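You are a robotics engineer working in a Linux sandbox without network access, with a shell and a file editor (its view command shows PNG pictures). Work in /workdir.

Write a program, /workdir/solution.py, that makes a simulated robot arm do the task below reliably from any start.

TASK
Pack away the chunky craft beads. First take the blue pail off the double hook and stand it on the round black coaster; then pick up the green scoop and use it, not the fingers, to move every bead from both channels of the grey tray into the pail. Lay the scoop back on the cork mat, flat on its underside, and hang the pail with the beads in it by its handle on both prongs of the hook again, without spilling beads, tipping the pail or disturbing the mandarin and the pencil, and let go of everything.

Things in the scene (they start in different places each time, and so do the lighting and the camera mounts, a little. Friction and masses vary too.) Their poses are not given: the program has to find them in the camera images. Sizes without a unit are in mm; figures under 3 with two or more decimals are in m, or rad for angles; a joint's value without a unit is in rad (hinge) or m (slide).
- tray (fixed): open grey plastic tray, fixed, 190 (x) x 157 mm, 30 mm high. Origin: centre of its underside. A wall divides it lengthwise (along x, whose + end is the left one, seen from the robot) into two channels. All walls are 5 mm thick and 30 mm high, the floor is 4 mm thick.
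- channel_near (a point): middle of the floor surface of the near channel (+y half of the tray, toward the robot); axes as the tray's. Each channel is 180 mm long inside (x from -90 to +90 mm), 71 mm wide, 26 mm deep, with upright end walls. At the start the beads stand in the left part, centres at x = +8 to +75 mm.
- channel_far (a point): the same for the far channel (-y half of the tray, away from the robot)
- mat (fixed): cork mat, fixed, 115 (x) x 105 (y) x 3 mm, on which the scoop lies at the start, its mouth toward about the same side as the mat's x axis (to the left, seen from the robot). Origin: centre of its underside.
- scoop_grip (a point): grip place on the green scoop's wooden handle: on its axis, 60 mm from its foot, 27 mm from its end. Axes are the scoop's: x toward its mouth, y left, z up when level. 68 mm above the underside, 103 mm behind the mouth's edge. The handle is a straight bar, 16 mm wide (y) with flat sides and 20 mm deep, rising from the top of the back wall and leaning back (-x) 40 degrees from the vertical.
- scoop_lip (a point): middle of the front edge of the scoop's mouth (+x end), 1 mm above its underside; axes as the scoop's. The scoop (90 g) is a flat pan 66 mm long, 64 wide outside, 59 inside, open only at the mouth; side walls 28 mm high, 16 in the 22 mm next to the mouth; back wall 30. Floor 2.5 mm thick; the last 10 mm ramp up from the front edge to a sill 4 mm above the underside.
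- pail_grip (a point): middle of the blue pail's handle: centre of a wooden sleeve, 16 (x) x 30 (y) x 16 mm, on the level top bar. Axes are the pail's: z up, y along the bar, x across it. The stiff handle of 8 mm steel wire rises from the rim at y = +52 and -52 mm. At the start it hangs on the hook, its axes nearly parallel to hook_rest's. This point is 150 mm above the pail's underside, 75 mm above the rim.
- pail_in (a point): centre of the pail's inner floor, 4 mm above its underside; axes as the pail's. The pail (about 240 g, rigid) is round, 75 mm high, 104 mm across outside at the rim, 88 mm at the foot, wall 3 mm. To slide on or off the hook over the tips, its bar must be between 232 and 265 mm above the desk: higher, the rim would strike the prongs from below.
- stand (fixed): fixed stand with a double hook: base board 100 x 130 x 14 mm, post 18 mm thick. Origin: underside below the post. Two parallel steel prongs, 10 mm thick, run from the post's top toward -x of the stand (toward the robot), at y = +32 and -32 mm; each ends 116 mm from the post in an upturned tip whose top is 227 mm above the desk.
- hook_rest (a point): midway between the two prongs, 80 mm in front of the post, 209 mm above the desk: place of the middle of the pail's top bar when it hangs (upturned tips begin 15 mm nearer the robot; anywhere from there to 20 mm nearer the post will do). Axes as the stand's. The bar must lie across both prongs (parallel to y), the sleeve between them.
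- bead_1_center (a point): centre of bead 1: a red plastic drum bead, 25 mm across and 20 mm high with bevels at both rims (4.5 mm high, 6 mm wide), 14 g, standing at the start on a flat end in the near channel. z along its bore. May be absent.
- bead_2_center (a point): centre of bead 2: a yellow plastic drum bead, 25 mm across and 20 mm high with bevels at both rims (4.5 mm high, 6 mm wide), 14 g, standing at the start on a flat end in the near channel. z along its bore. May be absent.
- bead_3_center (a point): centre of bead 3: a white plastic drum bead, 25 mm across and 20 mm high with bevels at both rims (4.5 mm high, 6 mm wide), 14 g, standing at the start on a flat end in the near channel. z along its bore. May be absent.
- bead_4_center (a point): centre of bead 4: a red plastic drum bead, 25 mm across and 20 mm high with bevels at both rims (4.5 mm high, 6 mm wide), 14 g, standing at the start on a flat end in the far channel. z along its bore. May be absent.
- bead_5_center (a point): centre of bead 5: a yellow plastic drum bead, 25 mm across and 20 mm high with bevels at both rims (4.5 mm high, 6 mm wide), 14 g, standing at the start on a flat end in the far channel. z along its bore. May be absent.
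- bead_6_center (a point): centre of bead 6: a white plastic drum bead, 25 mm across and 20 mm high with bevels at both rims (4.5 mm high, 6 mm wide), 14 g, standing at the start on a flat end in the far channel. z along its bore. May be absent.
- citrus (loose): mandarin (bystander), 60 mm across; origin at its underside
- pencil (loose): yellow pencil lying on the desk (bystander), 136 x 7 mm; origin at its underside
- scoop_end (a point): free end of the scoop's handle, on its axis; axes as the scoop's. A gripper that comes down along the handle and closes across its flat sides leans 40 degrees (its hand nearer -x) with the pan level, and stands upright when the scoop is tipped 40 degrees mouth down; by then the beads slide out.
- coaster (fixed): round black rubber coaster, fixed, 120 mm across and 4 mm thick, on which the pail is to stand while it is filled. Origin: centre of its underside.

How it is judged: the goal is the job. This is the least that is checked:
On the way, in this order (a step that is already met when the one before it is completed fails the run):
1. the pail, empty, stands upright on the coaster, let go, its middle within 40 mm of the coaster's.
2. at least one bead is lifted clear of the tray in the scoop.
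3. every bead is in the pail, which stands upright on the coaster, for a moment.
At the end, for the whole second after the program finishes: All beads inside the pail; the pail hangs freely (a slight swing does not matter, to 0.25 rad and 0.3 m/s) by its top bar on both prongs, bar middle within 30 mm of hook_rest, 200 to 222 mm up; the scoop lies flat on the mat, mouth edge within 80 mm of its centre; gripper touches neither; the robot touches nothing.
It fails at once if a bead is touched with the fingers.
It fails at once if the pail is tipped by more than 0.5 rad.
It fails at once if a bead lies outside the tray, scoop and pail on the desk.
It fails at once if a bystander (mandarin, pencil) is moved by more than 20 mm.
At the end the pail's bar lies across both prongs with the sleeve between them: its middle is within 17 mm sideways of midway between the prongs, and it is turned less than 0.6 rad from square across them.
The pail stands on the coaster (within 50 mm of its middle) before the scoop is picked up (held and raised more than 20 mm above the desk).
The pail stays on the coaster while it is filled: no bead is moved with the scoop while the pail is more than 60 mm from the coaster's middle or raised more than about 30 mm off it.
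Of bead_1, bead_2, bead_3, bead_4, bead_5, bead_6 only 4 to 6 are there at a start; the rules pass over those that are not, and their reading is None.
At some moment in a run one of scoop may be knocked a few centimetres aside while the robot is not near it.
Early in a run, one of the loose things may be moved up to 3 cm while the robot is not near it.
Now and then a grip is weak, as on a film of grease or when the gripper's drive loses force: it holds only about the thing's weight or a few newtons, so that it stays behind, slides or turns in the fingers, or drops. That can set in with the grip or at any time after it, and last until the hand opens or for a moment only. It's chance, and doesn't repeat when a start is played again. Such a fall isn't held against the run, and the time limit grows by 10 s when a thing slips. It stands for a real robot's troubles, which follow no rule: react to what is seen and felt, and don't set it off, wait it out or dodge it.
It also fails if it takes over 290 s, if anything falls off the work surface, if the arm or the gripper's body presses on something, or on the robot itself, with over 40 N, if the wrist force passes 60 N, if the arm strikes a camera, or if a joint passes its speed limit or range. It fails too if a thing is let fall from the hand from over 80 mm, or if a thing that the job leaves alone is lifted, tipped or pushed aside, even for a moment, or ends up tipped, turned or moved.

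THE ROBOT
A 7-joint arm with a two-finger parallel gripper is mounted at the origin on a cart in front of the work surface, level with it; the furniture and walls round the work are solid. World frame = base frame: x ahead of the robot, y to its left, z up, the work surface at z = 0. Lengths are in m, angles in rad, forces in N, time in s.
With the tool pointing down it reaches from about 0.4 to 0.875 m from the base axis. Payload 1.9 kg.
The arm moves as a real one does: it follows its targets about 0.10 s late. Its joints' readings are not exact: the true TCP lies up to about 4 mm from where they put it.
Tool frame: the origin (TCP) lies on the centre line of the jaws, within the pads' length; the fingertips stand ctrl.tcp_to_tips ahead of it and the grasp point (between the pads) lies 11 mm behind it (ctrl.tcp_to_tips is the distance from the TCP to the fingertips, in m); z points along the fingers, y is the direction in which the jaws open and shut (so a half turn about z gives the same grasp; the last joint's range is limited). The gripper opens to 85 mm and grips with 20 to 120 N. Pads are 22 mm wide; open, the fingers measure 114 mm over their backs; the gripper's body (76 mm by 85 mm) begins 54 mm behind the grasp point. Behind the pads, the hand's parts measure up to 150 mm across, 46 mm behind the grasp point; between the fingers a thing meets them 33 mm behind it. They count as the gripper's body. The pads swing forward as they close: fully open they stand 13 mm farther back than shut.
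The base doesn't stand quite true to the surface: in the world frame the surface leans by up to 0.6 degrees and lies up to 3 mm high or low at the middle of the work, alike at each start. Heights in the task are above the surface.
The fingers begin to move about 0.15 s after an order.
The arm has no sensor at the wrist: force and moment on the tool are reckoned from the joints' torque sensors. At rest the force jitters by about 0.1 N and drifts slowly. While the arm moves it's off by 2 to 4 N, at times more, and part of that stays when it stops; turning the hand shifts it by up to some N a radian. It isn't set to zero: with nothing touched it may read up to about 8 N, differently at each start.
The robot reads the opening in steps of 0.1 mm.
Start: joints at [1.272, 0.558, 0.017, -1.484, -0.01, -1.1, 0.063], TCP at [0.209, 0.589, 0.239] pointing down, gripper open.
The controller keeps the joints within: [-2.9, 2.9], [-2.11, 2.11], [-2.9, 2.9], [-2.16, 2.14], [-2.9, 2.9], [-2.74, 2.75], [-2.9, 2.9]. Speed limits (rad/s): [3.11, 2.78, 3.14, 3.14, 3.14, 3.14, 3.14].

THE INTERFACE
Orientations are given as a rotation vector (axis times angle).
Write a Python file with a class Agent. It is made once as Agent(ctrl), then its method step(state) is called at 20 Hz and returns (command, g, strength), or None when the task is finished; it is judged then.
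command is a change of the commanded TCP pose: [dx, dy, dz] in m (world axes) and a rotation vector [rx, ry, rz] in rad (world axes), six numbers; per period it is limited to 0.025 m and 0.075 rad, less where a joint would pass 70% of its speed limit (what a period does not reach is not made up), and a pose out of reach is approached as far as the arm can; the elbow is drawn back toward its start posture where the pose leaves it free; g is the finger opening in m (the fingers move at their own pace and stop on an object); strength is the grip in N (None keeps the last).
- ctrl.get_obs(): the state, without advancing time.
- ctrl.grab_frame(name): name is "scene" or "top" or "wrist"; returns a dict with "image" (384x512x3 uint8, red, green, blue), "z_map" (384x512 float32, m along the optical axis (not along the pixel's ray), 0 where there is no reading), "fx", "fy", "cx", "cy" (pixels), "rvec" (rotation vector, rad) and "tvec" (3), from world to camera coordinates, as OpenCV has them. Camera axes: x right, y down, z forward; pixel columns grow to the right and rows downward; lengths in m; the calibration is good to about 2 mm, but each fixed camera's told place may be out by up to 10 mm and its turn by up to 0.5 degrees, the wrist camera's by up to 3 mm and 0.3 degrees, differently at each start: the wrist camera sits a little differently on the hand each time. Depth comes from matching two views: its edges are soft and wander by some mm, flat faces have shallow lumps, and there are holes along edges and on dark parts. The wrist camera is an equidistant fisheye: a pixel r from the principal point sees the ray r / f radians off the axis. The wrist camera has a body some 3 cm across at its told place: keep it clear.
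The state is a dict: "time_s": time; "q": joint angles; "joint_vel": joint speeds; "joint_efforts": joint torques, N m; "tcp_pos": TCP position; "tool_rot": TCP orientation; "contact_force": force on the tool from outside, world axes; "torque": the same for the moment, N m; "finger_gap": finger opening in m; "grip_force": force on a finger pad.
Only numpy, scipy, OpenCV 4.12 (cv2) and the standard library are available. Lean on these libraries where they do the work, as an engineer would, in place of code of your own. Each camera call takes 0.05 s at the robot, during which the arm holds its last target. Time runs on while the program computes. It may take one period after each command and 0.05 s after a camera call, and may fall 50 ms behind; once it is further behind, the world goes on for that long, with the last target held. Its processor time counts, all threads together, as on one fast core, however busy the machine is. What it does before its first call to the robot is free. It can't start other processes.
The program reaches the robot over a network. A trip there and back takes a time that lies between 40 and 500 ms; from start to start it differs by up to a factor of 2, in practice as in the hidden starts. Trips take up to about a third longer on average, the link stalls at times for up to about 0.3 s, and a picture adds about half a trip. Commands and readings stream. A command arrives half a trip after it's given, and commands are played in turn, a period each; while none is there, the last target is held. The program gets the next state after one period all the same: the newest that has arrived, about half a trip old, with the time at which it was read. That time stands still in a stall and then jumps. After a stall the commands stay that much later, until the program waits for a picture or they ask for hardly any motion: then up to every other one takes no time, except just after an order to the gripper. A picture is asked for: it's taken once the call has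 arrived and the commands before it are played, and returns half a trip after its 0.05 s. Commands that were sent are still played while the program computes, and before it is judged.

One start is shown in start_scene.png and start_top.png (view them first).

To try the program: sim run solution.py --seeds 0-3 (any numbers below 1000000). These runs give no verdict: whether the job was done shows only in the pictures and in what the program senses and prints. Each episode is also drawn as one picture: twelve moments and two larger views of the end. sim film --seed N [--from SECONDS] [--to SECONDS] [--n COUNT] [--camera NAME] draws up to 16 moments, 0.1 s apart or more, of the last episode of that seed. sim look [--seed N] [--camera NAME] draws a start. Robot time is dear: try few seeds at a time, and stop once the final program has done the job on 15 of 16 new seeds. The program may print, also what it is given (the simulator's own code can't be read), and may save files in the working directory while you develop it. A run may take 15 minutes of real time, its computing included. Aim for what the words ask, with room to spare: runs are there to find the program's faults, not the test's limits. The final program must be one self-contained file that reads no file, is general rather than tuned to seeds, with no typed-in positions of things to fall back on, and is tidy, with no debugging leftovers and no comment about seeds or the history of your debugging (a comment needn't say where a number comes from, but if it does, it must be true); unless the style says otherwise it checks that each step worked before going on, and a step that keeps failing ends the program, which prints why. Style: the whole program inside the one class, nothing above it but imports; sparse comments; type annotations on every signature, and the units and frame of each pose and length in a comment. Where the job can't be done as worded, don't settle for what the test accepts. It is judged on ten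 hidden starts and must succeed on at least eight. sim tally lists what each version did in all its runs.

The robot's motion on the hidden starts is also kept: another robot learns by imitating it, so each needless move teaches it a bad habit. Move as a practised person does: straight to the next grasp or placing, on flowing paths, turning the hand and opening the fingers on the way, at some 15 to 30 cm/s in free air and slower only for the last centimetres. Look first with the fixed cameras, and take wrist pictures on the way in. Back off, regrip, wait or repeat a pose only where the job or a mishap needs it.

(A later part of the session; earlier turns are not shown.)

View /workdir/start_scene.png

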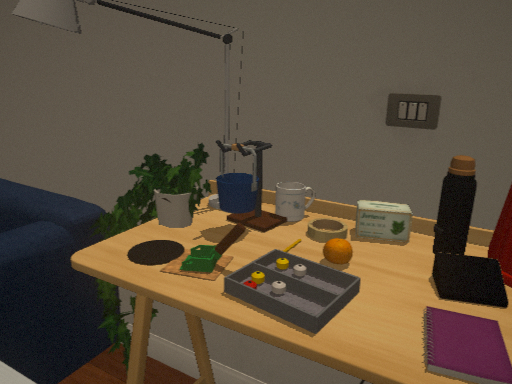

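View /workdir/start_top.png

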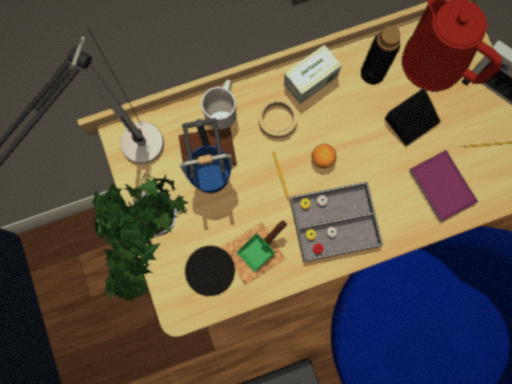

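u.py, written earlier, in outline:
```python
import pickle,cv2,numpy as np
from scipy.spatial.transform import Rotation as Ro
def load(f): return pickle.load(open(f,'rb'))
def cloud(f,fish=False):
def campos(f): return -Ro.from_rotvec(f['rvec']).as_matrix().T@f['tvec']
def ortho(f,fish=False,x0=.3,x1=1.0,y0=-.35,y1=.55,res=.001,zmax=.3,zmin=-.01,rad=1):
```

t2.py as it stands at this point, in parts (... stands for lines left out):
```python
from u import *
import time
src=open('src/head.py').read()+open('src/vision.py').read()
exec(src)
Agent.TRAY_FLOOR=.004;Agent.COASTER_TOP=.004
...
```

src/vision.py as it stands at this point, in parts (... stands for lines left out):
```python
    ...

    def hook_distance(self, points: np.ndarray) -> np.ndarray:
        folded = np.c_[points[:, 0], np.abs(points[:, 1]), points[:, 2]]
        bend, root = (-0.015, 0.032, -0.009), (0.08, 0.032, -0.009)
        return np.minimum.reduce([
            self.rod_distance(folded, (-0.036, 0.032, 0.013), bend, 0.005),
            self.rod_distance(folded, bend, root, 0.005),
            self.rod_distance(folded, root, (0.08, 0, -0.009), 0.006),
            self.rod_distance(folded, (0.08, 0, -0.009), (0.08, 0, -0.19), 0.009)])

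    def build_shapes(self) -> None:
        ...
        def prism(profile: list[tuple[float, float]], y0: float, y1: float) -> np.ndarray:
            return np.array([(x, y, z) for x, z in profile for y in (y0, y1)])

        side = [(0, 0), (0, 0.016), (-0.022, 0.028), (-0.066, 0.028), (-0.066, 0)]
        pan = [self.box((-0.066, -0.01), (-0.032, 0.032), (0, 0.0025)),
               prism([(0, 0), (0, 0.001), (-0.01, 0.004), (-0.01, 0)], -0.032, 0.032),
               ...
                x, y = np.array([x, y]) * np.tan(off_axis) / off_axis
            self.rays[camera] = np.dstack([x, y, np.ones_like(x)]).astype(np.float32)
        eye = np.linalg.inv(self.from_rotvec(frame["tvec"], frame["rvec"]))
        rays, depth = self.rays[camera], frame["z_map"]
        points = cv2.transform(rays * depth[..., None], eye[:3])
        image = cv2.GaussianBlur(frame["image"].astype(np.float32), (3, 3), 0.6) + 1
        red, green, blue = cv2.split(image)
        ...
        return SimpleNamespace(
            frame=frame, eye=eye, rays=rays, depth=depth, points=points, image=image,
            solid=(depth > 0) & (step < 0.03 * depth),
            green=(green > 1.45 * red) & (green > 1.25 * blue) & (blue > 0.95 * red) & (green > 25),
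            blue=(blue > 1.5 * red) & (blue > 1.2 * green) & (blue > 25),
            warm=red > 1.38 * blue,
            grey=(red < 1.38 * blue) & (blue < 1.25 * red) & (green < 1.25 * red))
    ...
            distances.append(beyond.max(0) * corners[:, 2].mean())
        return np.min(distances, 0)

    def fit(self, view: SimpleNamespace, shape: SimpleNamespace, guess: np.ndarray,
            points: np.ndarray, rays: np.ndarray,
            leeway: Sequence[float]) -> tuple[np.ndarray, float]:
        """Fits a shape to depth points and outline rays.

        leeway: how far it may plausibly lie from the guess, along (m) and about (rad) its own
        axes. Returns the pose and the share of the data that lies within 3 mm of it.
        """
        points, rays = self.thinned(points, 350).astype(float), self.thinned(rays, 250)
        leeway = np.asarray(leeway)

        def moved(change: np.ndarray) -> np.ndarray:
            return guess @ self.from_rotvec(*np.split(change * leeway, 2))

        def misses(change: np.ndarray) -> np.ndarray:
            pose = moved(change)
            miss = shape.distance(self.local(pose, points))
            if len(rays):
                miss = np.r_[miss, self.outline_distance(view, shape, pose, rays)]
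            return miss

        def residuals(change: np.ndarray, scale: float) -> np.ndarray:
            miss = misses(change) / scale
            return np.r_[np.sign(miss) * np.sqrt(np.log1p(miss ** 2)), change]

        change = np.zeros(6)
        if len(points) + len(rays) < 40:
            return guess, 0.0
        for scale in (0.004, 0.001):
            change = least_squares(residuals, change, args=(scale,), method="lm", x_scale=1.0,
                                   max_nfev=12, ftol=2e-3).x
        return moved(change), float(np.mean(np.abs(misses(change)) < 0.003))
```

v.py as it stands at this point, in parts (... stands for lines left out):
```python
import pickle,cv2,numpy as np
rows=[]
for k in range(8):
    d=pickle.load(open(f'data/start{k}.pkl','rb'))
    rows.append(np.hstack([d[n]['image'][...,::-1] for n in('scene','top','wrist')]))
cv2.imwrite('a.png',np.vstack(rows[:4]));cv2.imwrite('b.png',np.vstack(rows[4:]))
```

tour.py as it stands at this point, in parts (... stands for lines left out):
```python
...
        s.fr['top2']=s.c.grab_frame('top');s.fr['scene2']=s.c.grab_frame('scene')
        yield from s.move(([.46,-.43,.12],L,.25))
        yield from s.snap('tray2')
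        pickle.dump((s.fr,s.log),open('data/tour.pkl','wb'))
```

```bash
cd /workdir; python3 - <<'E'
s=open('src/vision.py').read()
s=s.replace("side = [(0, 0), (0, 0.016), (-0.022, 0.028),","side = [(0, 0), (0, 0.004), (-0.003, 0.011), (-0.024, 0.028),")
s=s.replace("(-0.015, 0.032, -0.009), (0.08, 0.032, -0.009)","(-0.013, 0.032, -0.01), (0.08, 0.032, -0.006)").replace("(-0.036, 0.032, 0.013)","(-0.035, 0.032, 0.013)").replace("(0.08, 0, -0.009)","(0.08, 0, -0.006)")
s=s.replace('''        rays, depth = self.rays[camera], frame["z_map"]
''','''        rays = self.rays[camera]
        depth = frame["z_map"] * np.float32(self.depth_gain if camera == "wrist" else 1)
''')
s=s.replace('''            green=(green > 1.45 * red) & (green > 1.25 * blue) & (blue > 0.95 * red) & (green > 25),
            blue=(blue > 1.5 * red) & (blue > 1.2 * green) & (blue > 25),''','''            green=(green > 1.35 * red) & (green > 1.2 * blue) & (blue > 0.92 * red) & (green > 20),
            blue=(blue > 1.35 * red) & (blue > 1.12 * green) & (blue > 20),''')
i=s.index("    def fit(")
s=s[:i]+'''    def fit(self, view: SimpleNamespace, shape: SimpleNamespace, guess: np.ndarray,
            points: np.ndarray, rays: np.ndarray, leeway: Sequence[float],
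            gain_leeway: float = 0.0) -> SimpleNamespace:
        """Fits a shape to depth points and outline rays.

        leeway: how far it may plausibly lie from the guess, along (m) and about (rad) its own
        axes; gain_leeway: the same for the scale of the depth readings. Returns the pose, that
        scale, and as its quality the share of the data that lies within 3 mm of the shape.
        """
        points, rays = self.thinned(points, 300).astype(float), self.thinned(rays, 200)
        if len(points) + len(rays) < 40:
            return SimpleNamespace(pose=guess, gain=1.0, quality=0.0)
        leeway = np.r_[leeway, gain_leeway]
        offsets = points - view.eye[:3, 3]

        def misses(change: np.ndarray) -> np.ndarray:
            step = change * leeway
            pose = guess @ self.from_rotvec(step[:3], step[3:6])
            miss = shape.distance(self.local(pose, points + step[6] * offsets))
            if len(rays):
                miss = np.r_[miss, self.outline_distance(view, shape, pose, rays)]
            return miss

        def residuals(change: np.ndarray, scale: float) -> np.ndarray:
            miss = misses(change) / scale
            return np.r_[miss / (1 + miss ** 2) ** 0.375, 2 * change]

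        change = np.zeros(7)
        for scale in (0.005, 0.0012):
            change = least_squares(residuals, change, args=(scale,), max_nfev=10, ftol=1e-3).x
        step = change * leeway
        return SimpleNamespace(pose=guess @ self.from_rotvec(step[:3], step[3:6]), gain=1 + step[6],
                               quality=float(np.mean(np.abs(misses(change)) < 0.003)))

'''
open('src/vision.py','w').write(s)
E
cat > src/find.py <<'E'
    # ---------------------------------------------------------------- finding things

    def survey(self) -> None:
        """Rough poses of all things, from a plan view made of the top camera's picture."""
        view, cell = self.look("top"), 0.002
        on_desk = view.solid & (np.abs(view.points[..., 2]) < 0.03) & (view.points[..., 0] > 0.3)
        level = np.median(view.points[on_desk][:, 2])
        view.points[..., 2] -= level
        grid = np.dstack(np.meshgrid(np.arange(0.3, 0.9, cell), np.arange(-0.75, 0.75, cell),
                                     [0.01], indexing="ij"))
        seen, lens = self.local(view.eye, grid), view.frame
        pixels = seen[..., :2] / seen[..., 2:] * (lens["fx"], lens["fy"]) + (lens["cx"], lens["cy"])
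        pixels = pixels.astype(np.float32)
        tint = np.log(cv2.GaussianBlur(view.image, (0, 0), 0.8) / np.median(view.image[on_desk], 0))
        red, green, blue = cv2.split(cv2.remap(tint, pixels, None, cv2.INTER_LINEAR))
        height = np.where(view.depth > 0, view.points[..., 2], 0)
        low = np.abs(cv2.remap(height, pixels, None, cv2.INTER_NEAREST, borderValue=1) - 0.01) < 0.035

        def rectangle(name: str, mask: np.ndarray, length: float, width: float) -> np.ndarray:
            mask = cv2.morphologyEx(mask.astype(np.uint8), cv2.MORPH_OPEN, np.ones((5, 5), np.uint8))
            found = []
            for contour in cv2.findContours(mask, cv2.RETR_EXTERNAL, cv2.CHAIN_APPROX_SIMPLE)[0]:
                (col, row), sides, degrees = cv2.minAreaRect(contour)
                misfit = np.abs(np.log(np.sort(sides) * cell / (width, length) + 1e-9)).sum()
                centre = grid[0, 0] + (row * cell, col * cell, -grid[0, 0, 2])
                yaw = np.radians(90 - ((degrees + 45) % 90 - 45))
                found.append((misfit, self.pose(centre, yaw)))
            if not found or min(f[0] for f in found) > 0.45:
                raise self.Failure(f"the top camera does not show the {name}")
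            return min(found, key=lambda f: f[0])[1]

        def best_match(feature: np.ndarray, template: np.ndarray) -> tuple[float, np.ndarray]:
            score = cv2.filter2D(feature.astype(np.float32), -1, template.astype(np.float32))
            return float(score.max()), np.unravel_index(score.argmax(), score.shape)

        def contrast(edge: np.ndarray) -> np.ndarray:
            """Template from the signed distance (m) to an outline."""
            inner, outer = (edge < 0) & (edge > -0.02), (edge > 0) & (edge < 0.012)
            return inner / inner.sum() - outer / outer.sum()

        pan = low & (green - red > 0.3) & (blue - red > 0.35) & (green - blue > -0.35)
        self.scoop = rectangle("scoop", pan, 0.066, 0.064) @ self.pose((0.033, 0, self.MAT_TOP))
        self.tray = rectangle("tray", low & (blue - red > 0.22) & (blue - red < 1) & ~pan, 0.19, 0.157)

        dx, dy = np.mgrid[-45:46, -45:46] * cell
        score, at = best_match(low * np.clip(-(red + green) / 2, 0, 1.2),
                               contrast(np.hypot(dx, dy) - 0.06))
        if score < 0.4:
            raise self.Failure("the top camera does not show the coaster")
        self.coaster = self.pose((*grid[at][:2], 0))

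        near = np.linalg.norm(grid - self.world(self.scoop, (-0.033, 0, 0)), axis=-1) < 0.13
        cork = near * low * np.maximum(np.clip((red - green) / 0.1, 0, 1), self.grown(pan, 2))
        window = np.ix_(near.any(1), near.any(0))
        matches = []
        for yaw in np.pi / 2 + np.arange(-0.48, 0.5, 0.06):
            along, across = dx * np.cos(yaw) + dy * np.sin(yaw), dy * np.cos(yaw) - dx * np.sin(yaw)
            edge = np.maximum(np.abs(along) - 0.0575, np.abs(across) - 0.0525)
            matches.append((*best_match(cork[window], contrast(edge)), yaw))
        score, at, yaw = max(matches, key=lambda m: m[0])
        if score < 0.25:
            raise self.Failure("the top camera does not show the mat")
        self.mat = self.pose((*grid[window][at][:2], 0), yaw)

        in_reach = (view.points[..., 0] > 0.3) & (np.abs(height - 0.12) < 0.1)
        blue_parts = (tint[..., 2] - tint[..., 0] > 0.75) & (tint[..., 2] - tint[..., 1] > 0.4)
        body = self.largest(self.grown(blue_parts & in_reach, 4)) & blue_parts
        if np.sum(body & view.solid) < 50:
            raise self.Failure("the top camera does not show the pail")
        guess = self.pose((*np.median(view.points[body & view.solid], 0)[:2], self.HOOK_HEIGHT))
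        filled = cv2.fillConvexPoly(np.zeros(body.shape, np.uint8),
                                    cv2.convexHull(cv2.findNonZero(body.astype(np.uint8))), 1) > 0
        self.pail = self.fit(view, self.pail_shape, guess, np.empty((0, 3)),
                             self.border(view, filled, ~filled), (0.03, 0.03, 0, 0, 0, 0)).pose

    def hand_pixels(self, view: SimpleNamespace) -> np.ndarray:
        return self.grown((view.depth > 0) & (view.depth < 0.155), 4)

    def fit_pail(self, view: SimpleNamespace, guess: np.ndarray, leeway: Sequence[float],
                 gain_leeway: float = 0.0) -> SimpleNamespace:
        inner = self.local(guess, view.points)
        about = (np.hypot(inner[..., 0], inner[..., 1]) < 0.11) & (np.abs(inner[..., 2] + 0.1) < 0.1)
        body = view.blue & self.grown(view.blue & view.solid & about, 6)
        bail = view.points[view.solid & about & ~view.blue & (inner[..., 2] > -0.03)]
        bail = bail[self.bail_distance(self.local(guess, bail)) < 0.006]
        rays = self.border(view, body, view.warm & ~self.hand_pixels(view))
        rays = rays[self.outline_distance(view, self.pail_shape, guess, rays) > -0.012]
        points = np.vstack([self.thinned(view.points[body & view.solid & about], 170),
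                            self.thinned(bail, 130)])
        return self.fit(view, self.pail_shape, guess, points, rays, leeway, gain_leeway)

    def find_pail(self, view: SimpleNamespace, spread: float) -> SimpleNamespace:
        """The loose pail, upright and turned up to `spread` (rad) from where it was last."""
        body = view.blue & view.solid & (view.points[..., 2] > 0) & (view.points[..., 2] < 0.2)
        body &= np.linalg.norm(view.points[..., :2] - self.pail[:2, 3], axis=-1) < 0.2
        if body.sum() < 300:
            return SimpleNamespace(pose=self.pail, gain=1.0, quality=0.0)
        points = view.points[body]
        centre = np.percentile(points[:, :2], (2, 98), axis=0).mean(0)
        guess = self.pose((*centre, np.percentile(points[:, 2], 99) + 0.075), self.yaw_of(self.pail))
        guess = self.fit(view, self.pail_shape, guess, points, np.empty((0, 2)),
                         (0.03, 0.03, 0.005, 0.02, 0.02, 0)).pose
        inner = self.local(guess, view.points)
        top = inner[view.solid & (np.hypot(inner[..., 0], inner[..., 1]) < 0.06)
                    & (np.abs(inner[..., 2]) < 0.02)]
        turns = [self.pose(yaw=yaw) for yaw in np.arange(-spread, spread, 0.05)]
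        guess = guess @ max(turns, key=lambda turn: np.sum(np.abs(self.local(turn, top)[:, 0]) < 0.006))
        return self.fit_pail(view, guess, (0.01, 0.01, 0.01, 0.05, 0.05, 0.2), 0.02)

    def find_hook(self, view: SimpleNamespace) -> SimpleNamespace:
        """The prongs on which the pail hangs."""
        guess = self.pose(self.pail[:3, 3], self.yaw_of(self.pail))
        inner = self.local(guess, view.points)
        points = view.points[view.solid & (np.abs(inner - (0.025, 0, 0)) < (0.08, 0.06, 0.025)).all(-1)]
        points = points[self.bail_distance(self.local(self.pail, points)) > 0.005]
        return self.fit(view, self.hook_shape, guess, points, np.empty((0, 2)),
                        (0.02, 0.02, 0.01, 0, 0, 0.2))

    def fit_scoop(self, view: SimpleNamespace, guess: np.ndarray,
                  leeway: Sequence[float]) -> SimpleNamespace:
        middle = self.world(guess, (-0.033, 0, 0.01))
        about = view.solid & (np.linalg.norm(view.points - middle, axis=-1) < 0.12)
        pan = view.green & self.largest(self.grown(view.green & about, 4))
        wood = view.points[about & view.warm & ~self.hand_pixels(view)]
        inner = self.local(guess, wood)
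        wood = wood[(self.handle_distance(inner) < 0.008) & (inner[:, 2] > 0.035)]
        rays = self.border(view, pan, ~pan & ~self.hand_pixels(view))
        points = np.vstack([self.thinned(view.points[pan & about], 230), self.thinned(wood, 70)])
        for margin in (0.02, 0.003):
            rays = rays[self.outline_distance(view, self.scoop_shape, guess, rays) > -margin]
            found = self.fit(view, self.scoop_shape, guess, points, rays, leeway)
            guess = found.pose
        return found

    def find_scoop(self, view: SimpleNamespace) -> SimpleNamespace:
        """The scoop in any attitude: the pan's middle and the handle give the first guess."""
        pan = view.green & view.solid & (view.points[..., 2] > -0.02)
        pan &= np.linalg.norm(view.points - self.scoop[:3, 3], axis=-1) < 0.25
        pan &= self.largest(self.grown(pan & (view.image[..., 2] > 1.08 * view.image[..., 0]), 3))
        if pan.sum() < 300:
            return SimpleNamespace(pose=self.scoop, gain=1.0, quality=0.0)
        points = self.thinned(view.points[pan], 150)
        middle = points.mean(0)
        brown = view.solid & (view.image[..., 0] > 1.4 * view.image[..., 1]) & view.warm
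        brown &= (np.linalg.norm(view.points - middle, axis=-1) < 0.12) & (view.points[..., 2] > 0.015)
        wood = self.thinned(view.points[brown], 100)

        def misfit(pose: np.ndarray) -> float:
            off_pan = np.abs(self.scoop_shape.distance(self.local(pose, points)))
            off_handle = np.abs(self.handle_distance(self.local(pose, wood)))
            return float(np.minimum(np.r_[off_pan, off_handle], 0.015).mean())

        centred = self.pose((0.037, 0, -0.008))
        attitudes = [(0, 0), (0.5, 0), (-0.5, 0), (-1, 0), (0, 0.5), (0, -0.5), (0, 1.57), (0, -1.57)]
        guess = min((self.pose(middle, yaw, *attitude) @ centred for attitude in attitudes
                     for yaw in np.arange(-np.pi, np.pi, 0.26)), key=misfit)
        return self.fit_scoop(view, guess, (0.02, 0.02, 0.02, 0.15, 0.15, 0.3))

    def find_tray(self, view: SimpleNamespace) -> SimpleNamespace:
        hidden = self.hand_pixels(view) | self.grown(view.green, 4)
        rays = self.border(view, view.grey & ~hidden, view.warm)
        guess = self.tray
        for margin in (0.015, 0.004):
            x, y, z = np.moveaxis(self.local(guess, view.points), -1, 0)
            floor = (np.abs(x) < 0.08) & (np.abs(np.abs(y) - self.CHANNEL_Y) < 0.025)
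            floor &= view.solid & view.grey & ~hidden & (np.abs(z - self.TRAY_FLOOR) < margin * 0.7)
            rays = rays[np.abs(self.outline_distance(view, self.tray_shape, guess, rays)) < margin]
            found = self.fit(view, self.tray_shape, guess, view.points[floor], rays,
                             (0.02, 0.02, 0.02, 0.005, 0.005, 0.1), 0.02)
            guess = found.pose
        return found

    @staticmethod
    def bead_centres(points: np.ndarray) -> np.ndarray:
        """Centres (x, y in m) of the beads that the points, seen from above, belong to."""
        cell, size = 0.001, 220
        plan = np.zeros((size, size), np.uint8)
        plan[tuple((points[:, :2] / cell + size / 2).astype(int).T)] = 1
        plan = cv2.morphologyEx(plan, cv2.MORPH_CLOSE, np.ones((4, 4), np.uint8))
        disc = cv2.circle(np.zeros((23, 23), np.float32), (11, 11), 11, 1, -1)
        centres = []
        while True:
            _, cover, _, (col, row) = cv2.minMaxLoc(cv2.filter2D(plan, cv2.CV_32F, disc / disc.sum()))
            if cover < 0.33:
                return (np.reshape(centres, (-1, 2)) - size / 2) * cell
            centres.append((row, col))
            cv2.circle(plan, (col, row), 14, 0, -1)

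    def beads_in_tray(self, view: SimpleNamespace) -> np.ndarray:
        """Bead centres (x, y in m, tray frame)."""
        inner = self.local(self.tray, view.points[view.solid & ~self.grown(view.green, 3)])
        x, y, z = inner.T
        inside = (np.abs(x) < 0.085) & (np.abs(np.abs(y) - self.CHANNEL_Y) < 0.0305)
        return self.bead_centres(inner[inside & (z > 0.015) & (z < 0.034)])

    def beads_in_scoop(self, view: SimpleNamespace) -> int:
        inner = self.local(self.scoop, view.points[view.solid & ~view.green])
        x, y, z = inner.T
        inside = (x > -0.06) & (x < 0.005) & (np.abs(y) < 0.029) & (z > 0.008) & (z < 0.05)
        inner = inner[inside]
        return len(self.bead_centres(inner[self.handle_distance(inner) > 0.004]))

E
cat > src/init.py <<'E'
    class Failure(Exception):
        """The job cannot go on."""

    class Slip(Exception):
        """The thing in the hand has slid, turned or dropped."""

    PERIOD = 0.05
    FAST, CARRY, NEAR, TOUCH = 0.28, 0.22, 0.09, 0.03  # m/s
    TURN_RATE = 1.1  # rad/s
    OPEN = 0.046  # finger gap for taking either handle
    TRIES = 4

    # Heights above the desk
    TRAY_FLOOR, MAT_TOP, COASTER_TOP, HOOK_HEIGHT = 0.004, 0.003, 0.004, 0.209
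    PAIL_HEIGHT, PAIL_RIM = 0.15, -0.075  # sleeve above the underside; rim's z in the pail's frame
    HOOK_LIFT = 0.041  # above hook_rest, to pass over the tips
    CHANNEL_Y, CHANNEL_END = 0.038, 0.09  # tray frame

    def __init__(self, ctrl: object) -> None:
        self.ctrl = ctrl
        self.rays: dict[str, np.ndarray] = {}
        self.depth_gain = 1.0  # corrects the wrist camera's depth readings
        # Tool axes at scoop_grip, in the scoop's frame: camera on the side of the mouth
        self.scoop_grip = self.pose((-0.103, 0, 0.068), pitch=-np.radians(40), roll=np.pi)
        # TCP poses for grasping, in the frame of the thing
        self.scoop_grasp = self.scoop_grip @ self.pose((0, 0, 0.008))
        self.pail_grasp = self.pose((0, 0, -0.015), yaw=np.pi / 2, roll=np.pi)
        self.build_shapes()
        self.held: Optional[np.ndarray] = None  # pose of the thing in the hand, tool frame
        self.gap, self.strength = self.OPEN, 60.0
        self.state = ctrl.get_obs()
        self.target = self.tcp()  # commanded TCP pose
        self.job = self.run()

    def step(self, state: dict) -> Optional[tuple[np.ndarray, float, float]]:
        self.state = state
        try:
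            return next(self.job, None)
        except self.Failure as reason:
            print(f"Stopped: {reason}")
            return None

E
cat > src/motion.py <<'E'
    # ---------------------------------------------------------------- motion

    def tcp(self) -> np.ndarray:
        return self.from_rotvec(self.state["tcp_pos"], self.state["tool_rot"])

    def here(self) -> np.ndarray:
        """Commanded pose of the thing in the hand, or of the TCP if the hand is empty."""
        return self.target if self.held is None else self.target @ self.held

    def command(self, target: np.ndarray) -> tuple[np.ndarray, float, float]:
        turn = Rotation.from_matrix(target[:3, :3] @ self.target[:3, :3].T).as_rotvec()
        change = np.r_[target[:3, 3] - self.target[:3, 3], turn]
        self.target = target
        return change, self.gap, self.strength

    def wait(self, seconds: float, until: Callable[[], bool] = lambda: False) -> Generator:
        for _ in range(round(seconds / self.PERIOD)):
            if until():
                return
            yield self.command(self.target)

    @staticmethod
    def curve(start: np.ndarray, control: Sequence[float], end: np.ndarray,
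              speed: float) -> list[tuple[np.ndarray, float]]:
        """Legs along a parabola that is drawn toward the control point (m), turning evenly."""
        share = np.linspace(0, 1, 13)[1:, None]
        poses = np.tile(np.eye(4), (len(share), 1, 1))
        poses[:, :3, 3] = ((1 - share) ** 2 * start[:3, 3] + 2 * share * (1 - share) * control
                           + share ** 2 * end[:3, 3])
        ends = Rotation.from_matrix([start[:3, :3], end[:3, :3]])
        poses[:, :3, :3] = Slerp([0, 1], ends)(share[:, 0]).as_matrix()
        return [(pose, speed) for pose in poses]

    def plan(self, legs: Iterable[tuple[np.ndarray, float]]) -> np.ndarray:
        """TCP poses, one a period, along the legs, with corners, start and stop smoothed."""
        to_tool = np.eye(4) if self.held is None else np.linalg.inv(self.held)
        poses, times = [self.here()], [0.0]
        for pose, speed in legs:
            length = max(np.linalg.norm((pose - poses[-1])[:3, 3]),
                         np.linalg.norm(((pose - poses[-1]) @ to_tool)[:3, 3]))
            turn = self.angle_between(pose, poses[-1])
            times.append(times[-1] + max(length / speed, turn / self.TURN_RATE, 1e-3))
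            poses.append(pose)
        poses = np.array(poses)
        window = np.hanning(10)[1:-1]
        ticks = np.arange(2 - len(window), np.ceil(times[-1] / self.PERIOD) + len(window))
        ticks = np.clip(ticks * self.PERIOD, 0, times[-1])
        turns = Slerp(times, Rotation.from_matrix(poses[:, :3, :3]))(ticks).as_matrix()
        track = np.c_[turns.reshape(-1, 9),
                      np.transpose([np.interp(ticks, times, axis) for axis in poses[:, :3, 3].T])]
        track = np.transpose([np.convolve(row, window / window.sum(), "valid") for row in track.T])
        path = np.tile(np.eye(4), (len(track), 1, 1))
        path[:, :3, :3] = Rotation.from_matrix(track[:, :9].reshape(-1, 3, 3)).as_matrix()
        path[:, :3, 3] = track[:, 9:]
        return path @ to_tool

    def move(self, legs: Iterable[tuple[np.ndarray, float]], limit: float = 25.0,
             then_gap: Optional[float] = None) -> Generator:
        """Follows the legs, each a pose for here() and a speed (m/s).

        Stops early and returns False if the force changes by more than limit (N).
        then_gap is ordered just before the end, since the fingers start late.
        """
        path, rest = self.plan(legs), self.state["contact_force"]
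        for index, target in enumerate(path):
            if self.held is not None and not self.gripping():
                raise self.Slip
            if np.linalg.norm(self.state["contact_force"] - rest) > limit:
                return False
            if then_gap is not None and index >= len(path) - 3:
                self.gap = then_gap
            yield self.command(target)
        return True

    def travel(self, legs: Iterable[tuple[np.ndarray, float]]) -> Generator:
        """A move through free air."""
        if not (yield from self.move(legs)):
            raise self.Failure("the arm met something on its way")

    def gripping(self) -> bool:
        return 0.011 < self.state["finger_gap"] < 0.027 and self.state["grip_force"] > 0.3 * self.strength

    def take(self, thing: np.ndarray, grasp: np.ndarray, strength: float) -> Generator:
        """Comes in along the fingers and closes on the thing; returns whether it is held."""
        goal = thing @ grasp
        self.strength = strength
        legs = [(goal @ self.pose((0, 0, -0.055)), self.CARRY),
                (goal @ self.pose((0, 0, -0.02)), 0.15), (goal, self.NEAR)]
        if (yield from self.move(legs, 15.0, then_gap=0.0)):
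            yield from self.wait(1.5, lambda: self.gripping() and self.state["grip_force"] > 0.8 * strength)
            if self.gripping():
                self.held = np.linalg.inv(grasp)
                return True
        yield from self.let_go()
        return False

    def let_go(self) -> Generator:
        self.held, self.gap = None, self.OPEN
        yield from self.wait(1.5, lambda: self.state["finger_gap"] > 0.027)

    def withdrawn(self) -> np.ndarray:
        """TCP pose at which the fingers have come off a handle."""
        return self.target @ self.pose((0, 0, -0.055))

    def look_in_hand(self) -> tuple[SimpleNamespace, np.ndarray]:
        """A wrist picture and the TCP pose at which it was taken."""
        view = self.look("wrist")
        return view, view.eye @ self.tool_in_camera

E
cat > src/job.py <<'E'
    # ---------------------------------------------------------------- the job

    def run(self) -> Generator:
        self.survey()
        self.tool_in_camera = np.linalg.inv(self.look("wrist").eye) @ self.tcp()
        hover = self.pail @ self.pail_grasp
        hover = self.shifted(hover, (-0.01, 0.01, 0.095))
        control = np.r_[hover[:2, 3] * 0.4 / np.hypot(*hover[:2, 3]), hover[2, 3]]
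        yield from self.travel(self.curve(self.here(), control, hover, self.FAST))
        view = self.look("wrist")
        found = self.find_pail(view, 0.6)
        self.note("pail", found, self.pail)
        offset = np.r_[(found.pose - self.pail)[:2, 3], 0]
        self.pail = found.pose
        self.depth_gain *= found.gain
        view.points = view.eye[:3, 3] + (view.points - view.eye[:3, 3]) * found.gain
        found = self.find_hook(view)
        self.note("hook", found, self.pail)
        self.hook = found.pose
        for name in ("tray", "mat", "coaster", "scoop"):
            setattr(self, name, self.shifted(getattr(self, name), offset))
        yield from self.take(self.pail, self.pail_grasp, 60.0)
        heading = np.arctan2(*(self.coaster - self.tray)[1::-1, 3])
        stand = self.pose(self.world(self.coaster, (0, 0, self.COASTER_TOP + self.PAIL_HEIGHT)), heading - np.pi)
        lifted = self.shifted(self.here(), (0, 0, self.HOOK_LIFT))
        clear = self.hook @ self.pose((-0.06, 0, self.HOOK_LIFT))
        above = self.shifted(stand, (0, 0, 0.035))
        yield from self.travel([(lifted, 0.12), (clear, 0.15)] + self.curve(clear, self.world(self.hook, (-0.16, 0, 0.03)), above, self.CARRY))
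        view, tcp = self.look_in_hand()
        found = self.fit_pail(view, tcp @ self.held, (0.01, 0.01, 0.02, 0.1, 0.03, 0.02))
        self.note("pail in hand", found, tcp @ self.held)
        yield from self.move([(self.shifted(stand, (0, 0, 0.008)), self.NEAR), (self.shifted(stand, (0, 0, -0.005)), self.TOUCH)], 8.0)
        self.pail = self.tcp() @ self.held
        yield from self.let_go()
        hover = self.scoop @ self.scoop_grasp @ self.pose((0, 0, -0.085))
        up = self.withdrawn()
        yield from self.travel([(up, 0.18)] + self.curve(up, np.r_[(up + hover)[:2, 3] / 2, up[2, 3] + 0.02], hover, self.FAST))
        view = self.look("wrist")
        found = self.find_scoop(view)
        self.note("scoop", found, self.scoop)
        self.scoop = found.pose
        mat_z = self.scoop[2, 3]
        yield from self.take(self.scoop, self.scoop_grasp, 110.0)
        lead = [(self.shifted(self.here(), (0, 0, 0.045)), 0.15)]
        for side in (1, -1):
            y = side * self.CHANNEL_Y
            at = lambda x, z, pitch: self.tray @ self.pose((x, y, self.TRAY_FLOOR + z), pitch=pitch)
            start = lead[-1][0]
            yield from self.travel(lead + self.curve(start, np.r_[(start + at(0, 0, 0))[:2, 3] / 2, max(start[2, 3], 0.07)], at(-0.015, 0.045, 0.22), self.FAST))
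            view, tcp = self.look_in_hand()
            tray = self.find_tray(view)
            self.note("tray", tray, self.tray)
            self.tray = tray.pose
            self.depth_gain *= tray.gain
            view.points = view.eye[:3, 3] + (view.points - view.eye[:3, 3]) * tray.gain
            found = self.fit_scoop(view, tcp @ self.held, (0.01, 0.004, 0.01, 0.005, 0.1, 0.005))
            self.note("scoop in hand", found, tcp @ self.held)
            self.held = np.linalg.inv(tcp) @ found.pose
            print(self.beads_in_tray(view).round(3).tolist())
            ok = yield from self.move([(at(-0.015, 0.008, 0.22), self.NEAR), (at(-0.013, 0.0, 0.2), 0.05), (at(0.015, -0.0005, 0.05), 0.08),
                                  (at(0.06, -0.0005, 0.04), 0.07), (at(0.09, -0.0005, 0.04), 0.04)], 20.0)
            print("sweep", ok, self.local(self.tray, (self.tcp() @ self.held)[:3, 3]))
            yield from self.move([(at(0.09, 0.001, 0.0), 0.04), (at(0.089, 0.017, -0.22), 0.07), (at(0.087, 0.05, -0.22), 0.12)], 35.0)
            view, tcp = self.look_in_hand()
            found = self.fit_scoop(view, tcp @ self.held, (0.01, 0.004, 0.01, 0.005, 0.1, 0.005))
            self.note("scoop full", found, tcp @ self.held)
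            self.scoop = found.pose
            print("load", self.beads_in_scoop(view))
            rim = self.pose(self.world(self.pail, (0, 0, self.PAIL_RIM)), heading)
            lip = lambda x, z, pitch: rim @ self.pose((x, 0, z), pitch=pitch)
            before = lip(-0.075, 0.026, -0.15)
            yield from self.travel(self.curve(self.here(), self.world(rim, (-0.14, 0, 0.026)), before, self.CARRY)
                                   + [(lip(-0.022, 0.018, 0.0), 0.15), (lip(-0.018, 0.008, 0.3), 0.15), (lip(-0.015, -0.008, 0.87), 0.15)])
            view, tcp = self.look_in_hand()
            found = self.fit_scoop(view, tcp @ self.held, (0.01, 0.004, 0.01, 0.005, 0.1, 0.005))
            self.note("scoop poured", found, tcp @ self.held)
            self.scoop = found.pose
            print("load", self.beads_in_scoop(view))
            lead = [(lip(-0.025, 0.018, 0.7), self.CARRY), (lip(-0.075, 0.02, 0.45), self.FAST)]
        rest = self.mat @ self.pose((0.03, 0, mat_z))
        above = self.shifted(rest, (0, 0, 0.015))
        yield from self.travel(lead + self.curve(lead[-1][0], self.world(rest, (0, 0, 0.08)), above, self.CARRY))
        yield from self.move([(self.shifted(rest, (0, 0, -0.002)), self.TOUCH)], 8.0)
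        yield from self.let_go()
        hover = self.shifted(self.pail @ self.pail_grasp, (0, 0, 0.085))
        up = self.withdrawn()
        yield from self.travel([(up, 0.18)] + self.curve(up, np.r_[up[:2, 3], hover[2, 3] + 0.01], hover, self.FAST))
        view = self.look("wrist")
        found = self.find_pail(view, 0.6)
        self.note("pail", found, self.pail)
        self.pail = found.pose
        self.note("scoop", self.find_scoop(view), rest)
        yield from self.take(self.pail, self.pail_grasp, 70.0)
        up = self.shifted(self.here(), (0, 0, 0.04))
        clear = self.hook @ self.pose((-0.07, 0, self.HOOK_LIFT))
        yield from self.travel([(up, 0.12)] + self.curve(up, self.world(self.hook, (-0.16, 0, 0.04)), clear, self.CARRY))
        view, tcp = self.look_in_hand()
        found = self.fit_pail(view, tcp @ self.held, (0.01, 0.01, 0.02, 0.1, 0.03, 0.02))
        self.note("pail in hand", found, tcp @ self.held)
        yield from self.move([(self.hook @ self.pose((0.002, 0, self.HOOK_LIFT)), 0.15), (self.hook @ self.pose((0.002, 0, 0.008)), self.NEAR), (self.hook @ self.pose((0.002, 0, -0.004)), self.TOUCH)], 10.0)
        yield from self.let_go()
        yield from self.travel([(self.shifted(self.target, (0, 0, 0.09)), 0.18)])
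        view = self.look("wrist")
        self.pail = self.hook
        self.note("pail", self.find_pail(view, 0.6), self.hook)
        self.note("scoop", self.find_scoop(view), rest)

    def note(self, name, found, ref):
        T = found.pose; D = np.linalg.inv(ref) @ T
        f = lambda T: np.r_[T[:3,3]*1e3,np.degrees(Rotation.from_matrix(T[:3,:3]).as_euler('ZYX'))].round(1).tolist()
        print(f"{self.state['time_s']:.1f} {name} {f(T)} d={f(D)} q={found.quality:.2f} gain={found.gain:.3f}")
E
cat > src/log.py <<'E'


import os, pickle, time
Base = Agent
class Agent(Base):
    def __init__(s, ctrl):
        s.dir = f"/workdir/runs/{len(os.listdir('/workdir/runs')):03d}"
        while os.path.exists(s.dir): s.dir += 'x'
        os.makedirs(s.dir); s.n = 0; s.f = open(s.dir + '/log.pkl', 'wb'); print(s.dir)
        super().__init__(ctrl)
    def look(s, cam):
        v = super().look(cam)
        keep = {k: x for k, x in s.__dict__.items() if isinstance(x, (np.ndarray, float, int)) or x is None}
        pickle.dump((cam, v.frame, keep, s.state), open(f'{s.dir}/{s.n:02d}.pkl', 'wb')); s.n += 1
        return v
    def step(s, st):
        r = super().step(st)
        pickle.dump((st, s.target, s.held, s.gap, getattr(s, 'tray', None)), s.f); s.f.flush()
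        return r
E
mkdir -p runs; cat > mk.sh <<'E'
cd /workdir; cat src/head.py src/init.py src/vision.py src/find.py src/motion.py src/job.py > solution.py; cat solution.py src/log.py > dev.py
E
sh mk.sh
cat > off.py <<'E'
from u import *
import time,importlib,solution
class C:
    def grab_frame(s,n): return s.f
    def get_obs(s): return dict(tcp_pos=np.zeros(3),tool_rot=np.zeros(3),time_s=0)
def agent(): return solution.Agent(C())
def show(T): return np.r_[T[:3,3]*1e3,np.degrees(Ro.from_matrix(T[:3,:3]).as_euler('ZYX'))].round(1)
def replay(run,i):
    cam,f,keep,st=load(f'runs/{run}/{i:02d}.pkl');A=agent();A.__dict__.update({k:v for k,v in keep.items() if k not in('scoop_grip',)});A.ctrl.f=f;v=A.look(cam);A.state=st;return A,v
def states(run):
    L=[];f=open(f'runs/{run}/log.pkl','rb')
    try:
        while 1:L.append(pickle.load(f))
    except EOFError: return L
def draw(A,v,parts,T,k=4,half=300):
    im=cv2.resize(v.frame['image'][...,::-1],None,fx=k,fy=k,interpolation=cv2.INTER_CUBIC);f=v.frame;al=[]
    def pr(P):
        c=A.local(v.eye,A.world(T,P));r=np.hypot(c[:,0],c[:,1]);th=np.arctan2(r,c[:,2]) if f['fx']<350 else r/c[:,2];return (np.c_[c[:,0]/r*th*f['fx']+f['cx'],c[:,1]/r*th*f['fy']+f['cy']]+.5)*k-.5
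    for p in parts:
        c=A.local(v.eye,A.world(T,p));h=p[cv2.convexHull((c[:,:2]/c[:,2:]).astype('f4'),returnPoints=False)[:,0]]
        for a,b in zip(h,np.roll(h,1,0)):
            q=pr(np.linspace(a,b,8));al.append(q);cv2.polylines(im,[q.round().astype('i4')],False,(255,0,255),1)
    c=np.clip(np.vstack(al).mean(0).astype(int),0,[512*k-1,384*k-1]);im=cv2.copyMakeBorder(im,half,half,half,half,0)
    return im[c[1]:c[1]+2*half,c[0]:c[0]+2*half]
def sheet(ims,n,name):
    ims=list(ims)+[ims[0]*0]*(-len(ims)%n);cv2.imwrite(name,np.vstack([np.hstack(ims[i:i+n]) for i in range(0,len(ims),n)]))
E
cat > t3.py <<'E'
from off import *
ims=[]
for k in range(8):
    A=agent();A.ctrl.f=load(f'data/start{k}.pkl')['top'];t=time.time();A.survey();print(round(time.time()-t,2),*[show(getattr(A,n))[[0,1,3]] for n in('pail','coaster','mat','scoop','tray')])
    v=A.look('top');parts=[A.world(A.pail,A.pail_shape.parts[0]),A.world(A.coaster,A.ring(.06,.004)),A.world(A.mat,A.box((-.0575,.0575),(-.0525,.0525),(0,.003))),A.world(A.tray,A.tray_shape.parts[0]),A.world(A.scoop,A.scoop_shape.parts[0])]
    ims.append(draw(A,v,parts,np.eye(4),2,280))
fr,log=load('data/tour.pkl')
A=agent();A.ctrl.f=fr['top'];A.survey();A.ctrl.f=fr['pail'];v=A.look('wrist');t=time.time();f=A.find_pail(v,.6);A.note('pail',f,A.pail);print(time.time()-t);A.pail=f.pose
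ims.append(draw(A,v,A.pail_shape.parts+[A.box((-.008,.008),(-.015,.015),(-.008,.008))],f.pose,3,280))
A.depth_gain=f.gain;v=A.look('wrist');A.note('hook',A.find_hook(v),A.pail)
for n in('pail','coaster','scoop'):
    A.ctrl.f=fr[n];v=A.look('wrist');t=time.time();f=A.find_scoop(v);A.note('scoop',f,A.scoop);print(time.time()-t)
    ims.append(draw(A,v,A.scoop_shape.parts+[A.scoop_corners[-8:]],f.pose,4,280))
for n in('tray','tray2'):
    A.ctrl.f=fr[n];v=A.look('wrist');t=time.time();f=A.find_tray(v);A.note('tray',f,A.tray);A.tray=f.pose;print(time.time()-t,A.beads_in_tray(v).tolist())
sheet(ims,3,'a.png')
E
python3 t3.py
```

View /workdir/a.png

```text
0.17 [719.3 -87.    0. ] [552.  30.   0.] [536.  -96.   93.4] [524.4 -78.8 103.2] [ 505.3 -326.5   95.9]
0.15 [699.8 -67.8   0. ] [514.  38.   0.] [526.  -94.  103.8] [506.5 -56.4 108.4] [ 494.4 -308.9   95.8]
0.13 [719.2 -77.2   0. ] [506.  12.   0.] [ 506.  -110.    96.9] [500.  -76.1  93. ] [ 501.5 -321.    83.3]
0.13 [726.1 -86.4   0. ] [542.  26.   0.] [ 528.  -104.    83.1] [527.6 -68.9  98.7] [ 510.2 -309.7   92.3]
0.14 [ 711.3 -106.     0. ] [518.  34.   0.] [494.  -90.  100.3] [469.4 -57.4 115.3] [ 496.1 -303.    92.2]
0.13 [710.6 -78.8   0. ] [548.  26.   0.] [ 502.  -102.    79.7] [504.8 -58.   75.3] [ 509.3 -316.6   82.4]
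0.11 [712.2 -77.4   0. ] [506.   8.   0.] [ 516.  -100.    96.9] [510.4 -57.4  84.8] [ 505.  -325.2   99.5]
0.12 [ 717.1 -107.     0. ] [510.  30.   0.] [ 522.  -104.    96.9] [521.6 -71.7 108.4] [ 509.2 -325.9   85.8]
0.0 pail [713.3, -86.9, 204.2, -8.1, 0.7, 0.2] d=[-6.0, 0.1, -4.8, -8.1, 0.7, 0.2] q=0.92 gain=1.022
0.08664774894714355
0.0 hook [714.5, -90.0, 208.4, -12.8, 0.0, 0.0] d=[1.6, -2.8, 4.2, -4.6, -0.7, -0.2] q=1.00 gain=1.000
0.0 scoop [515.1, -81.3, 3.1, 105.5, -0.9, -3.0] d=[-0.3, 9.6, 0.1, 2.3, -0.9, -3.0] q=0.96 gain=1.000
0.16062641143798828
0.0 scoop [514.1, -78.8, 2.3, 104.3, -0.9, -0.2] d=[2.4, 10.1, -0.7, 1.0, -0.9, -0.2] q=0.97 gain=1.000
0.13348102569580078
0.0 scoop [517.7, -76.1, 0.8, 103.7, -0.6, -0.8] d=[4.2, 6.0, -2.2, 0.4, -0.6, -0.8] q=1.00 gain=1.000
0.1246638298034668
0.0 tray [501.3, -324.3, -3.3, 96.8, -0.3, 0.2] d=[2.6, 3.6, -3.3, 0.9, -0.3, 0.2] q=1.00 gain=0.996
0.04204368591308594 [[0.016, 0.021], [0.019, -0.056], [0.065, 0.022], [0.058, -0.055], [0.07100000000000001, -0.018000000000000002], [0.06, 0.058]]
0.0 tray [501.3, -323.4, -3.3, 96.9, -0.4, 0.4] d=[0.9, -0.1, -0.1, 0.1, -0.1, 0.2] q=1.00 gain=0.998
0.03847312927246094 [[0.016, 0.022], [0.058, -0.054], [0.07, -0.018000000000000002], [0.065, 0.022], [0.018000000000000002, -0.057], [0.059000000000000004, 0.058]]
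```

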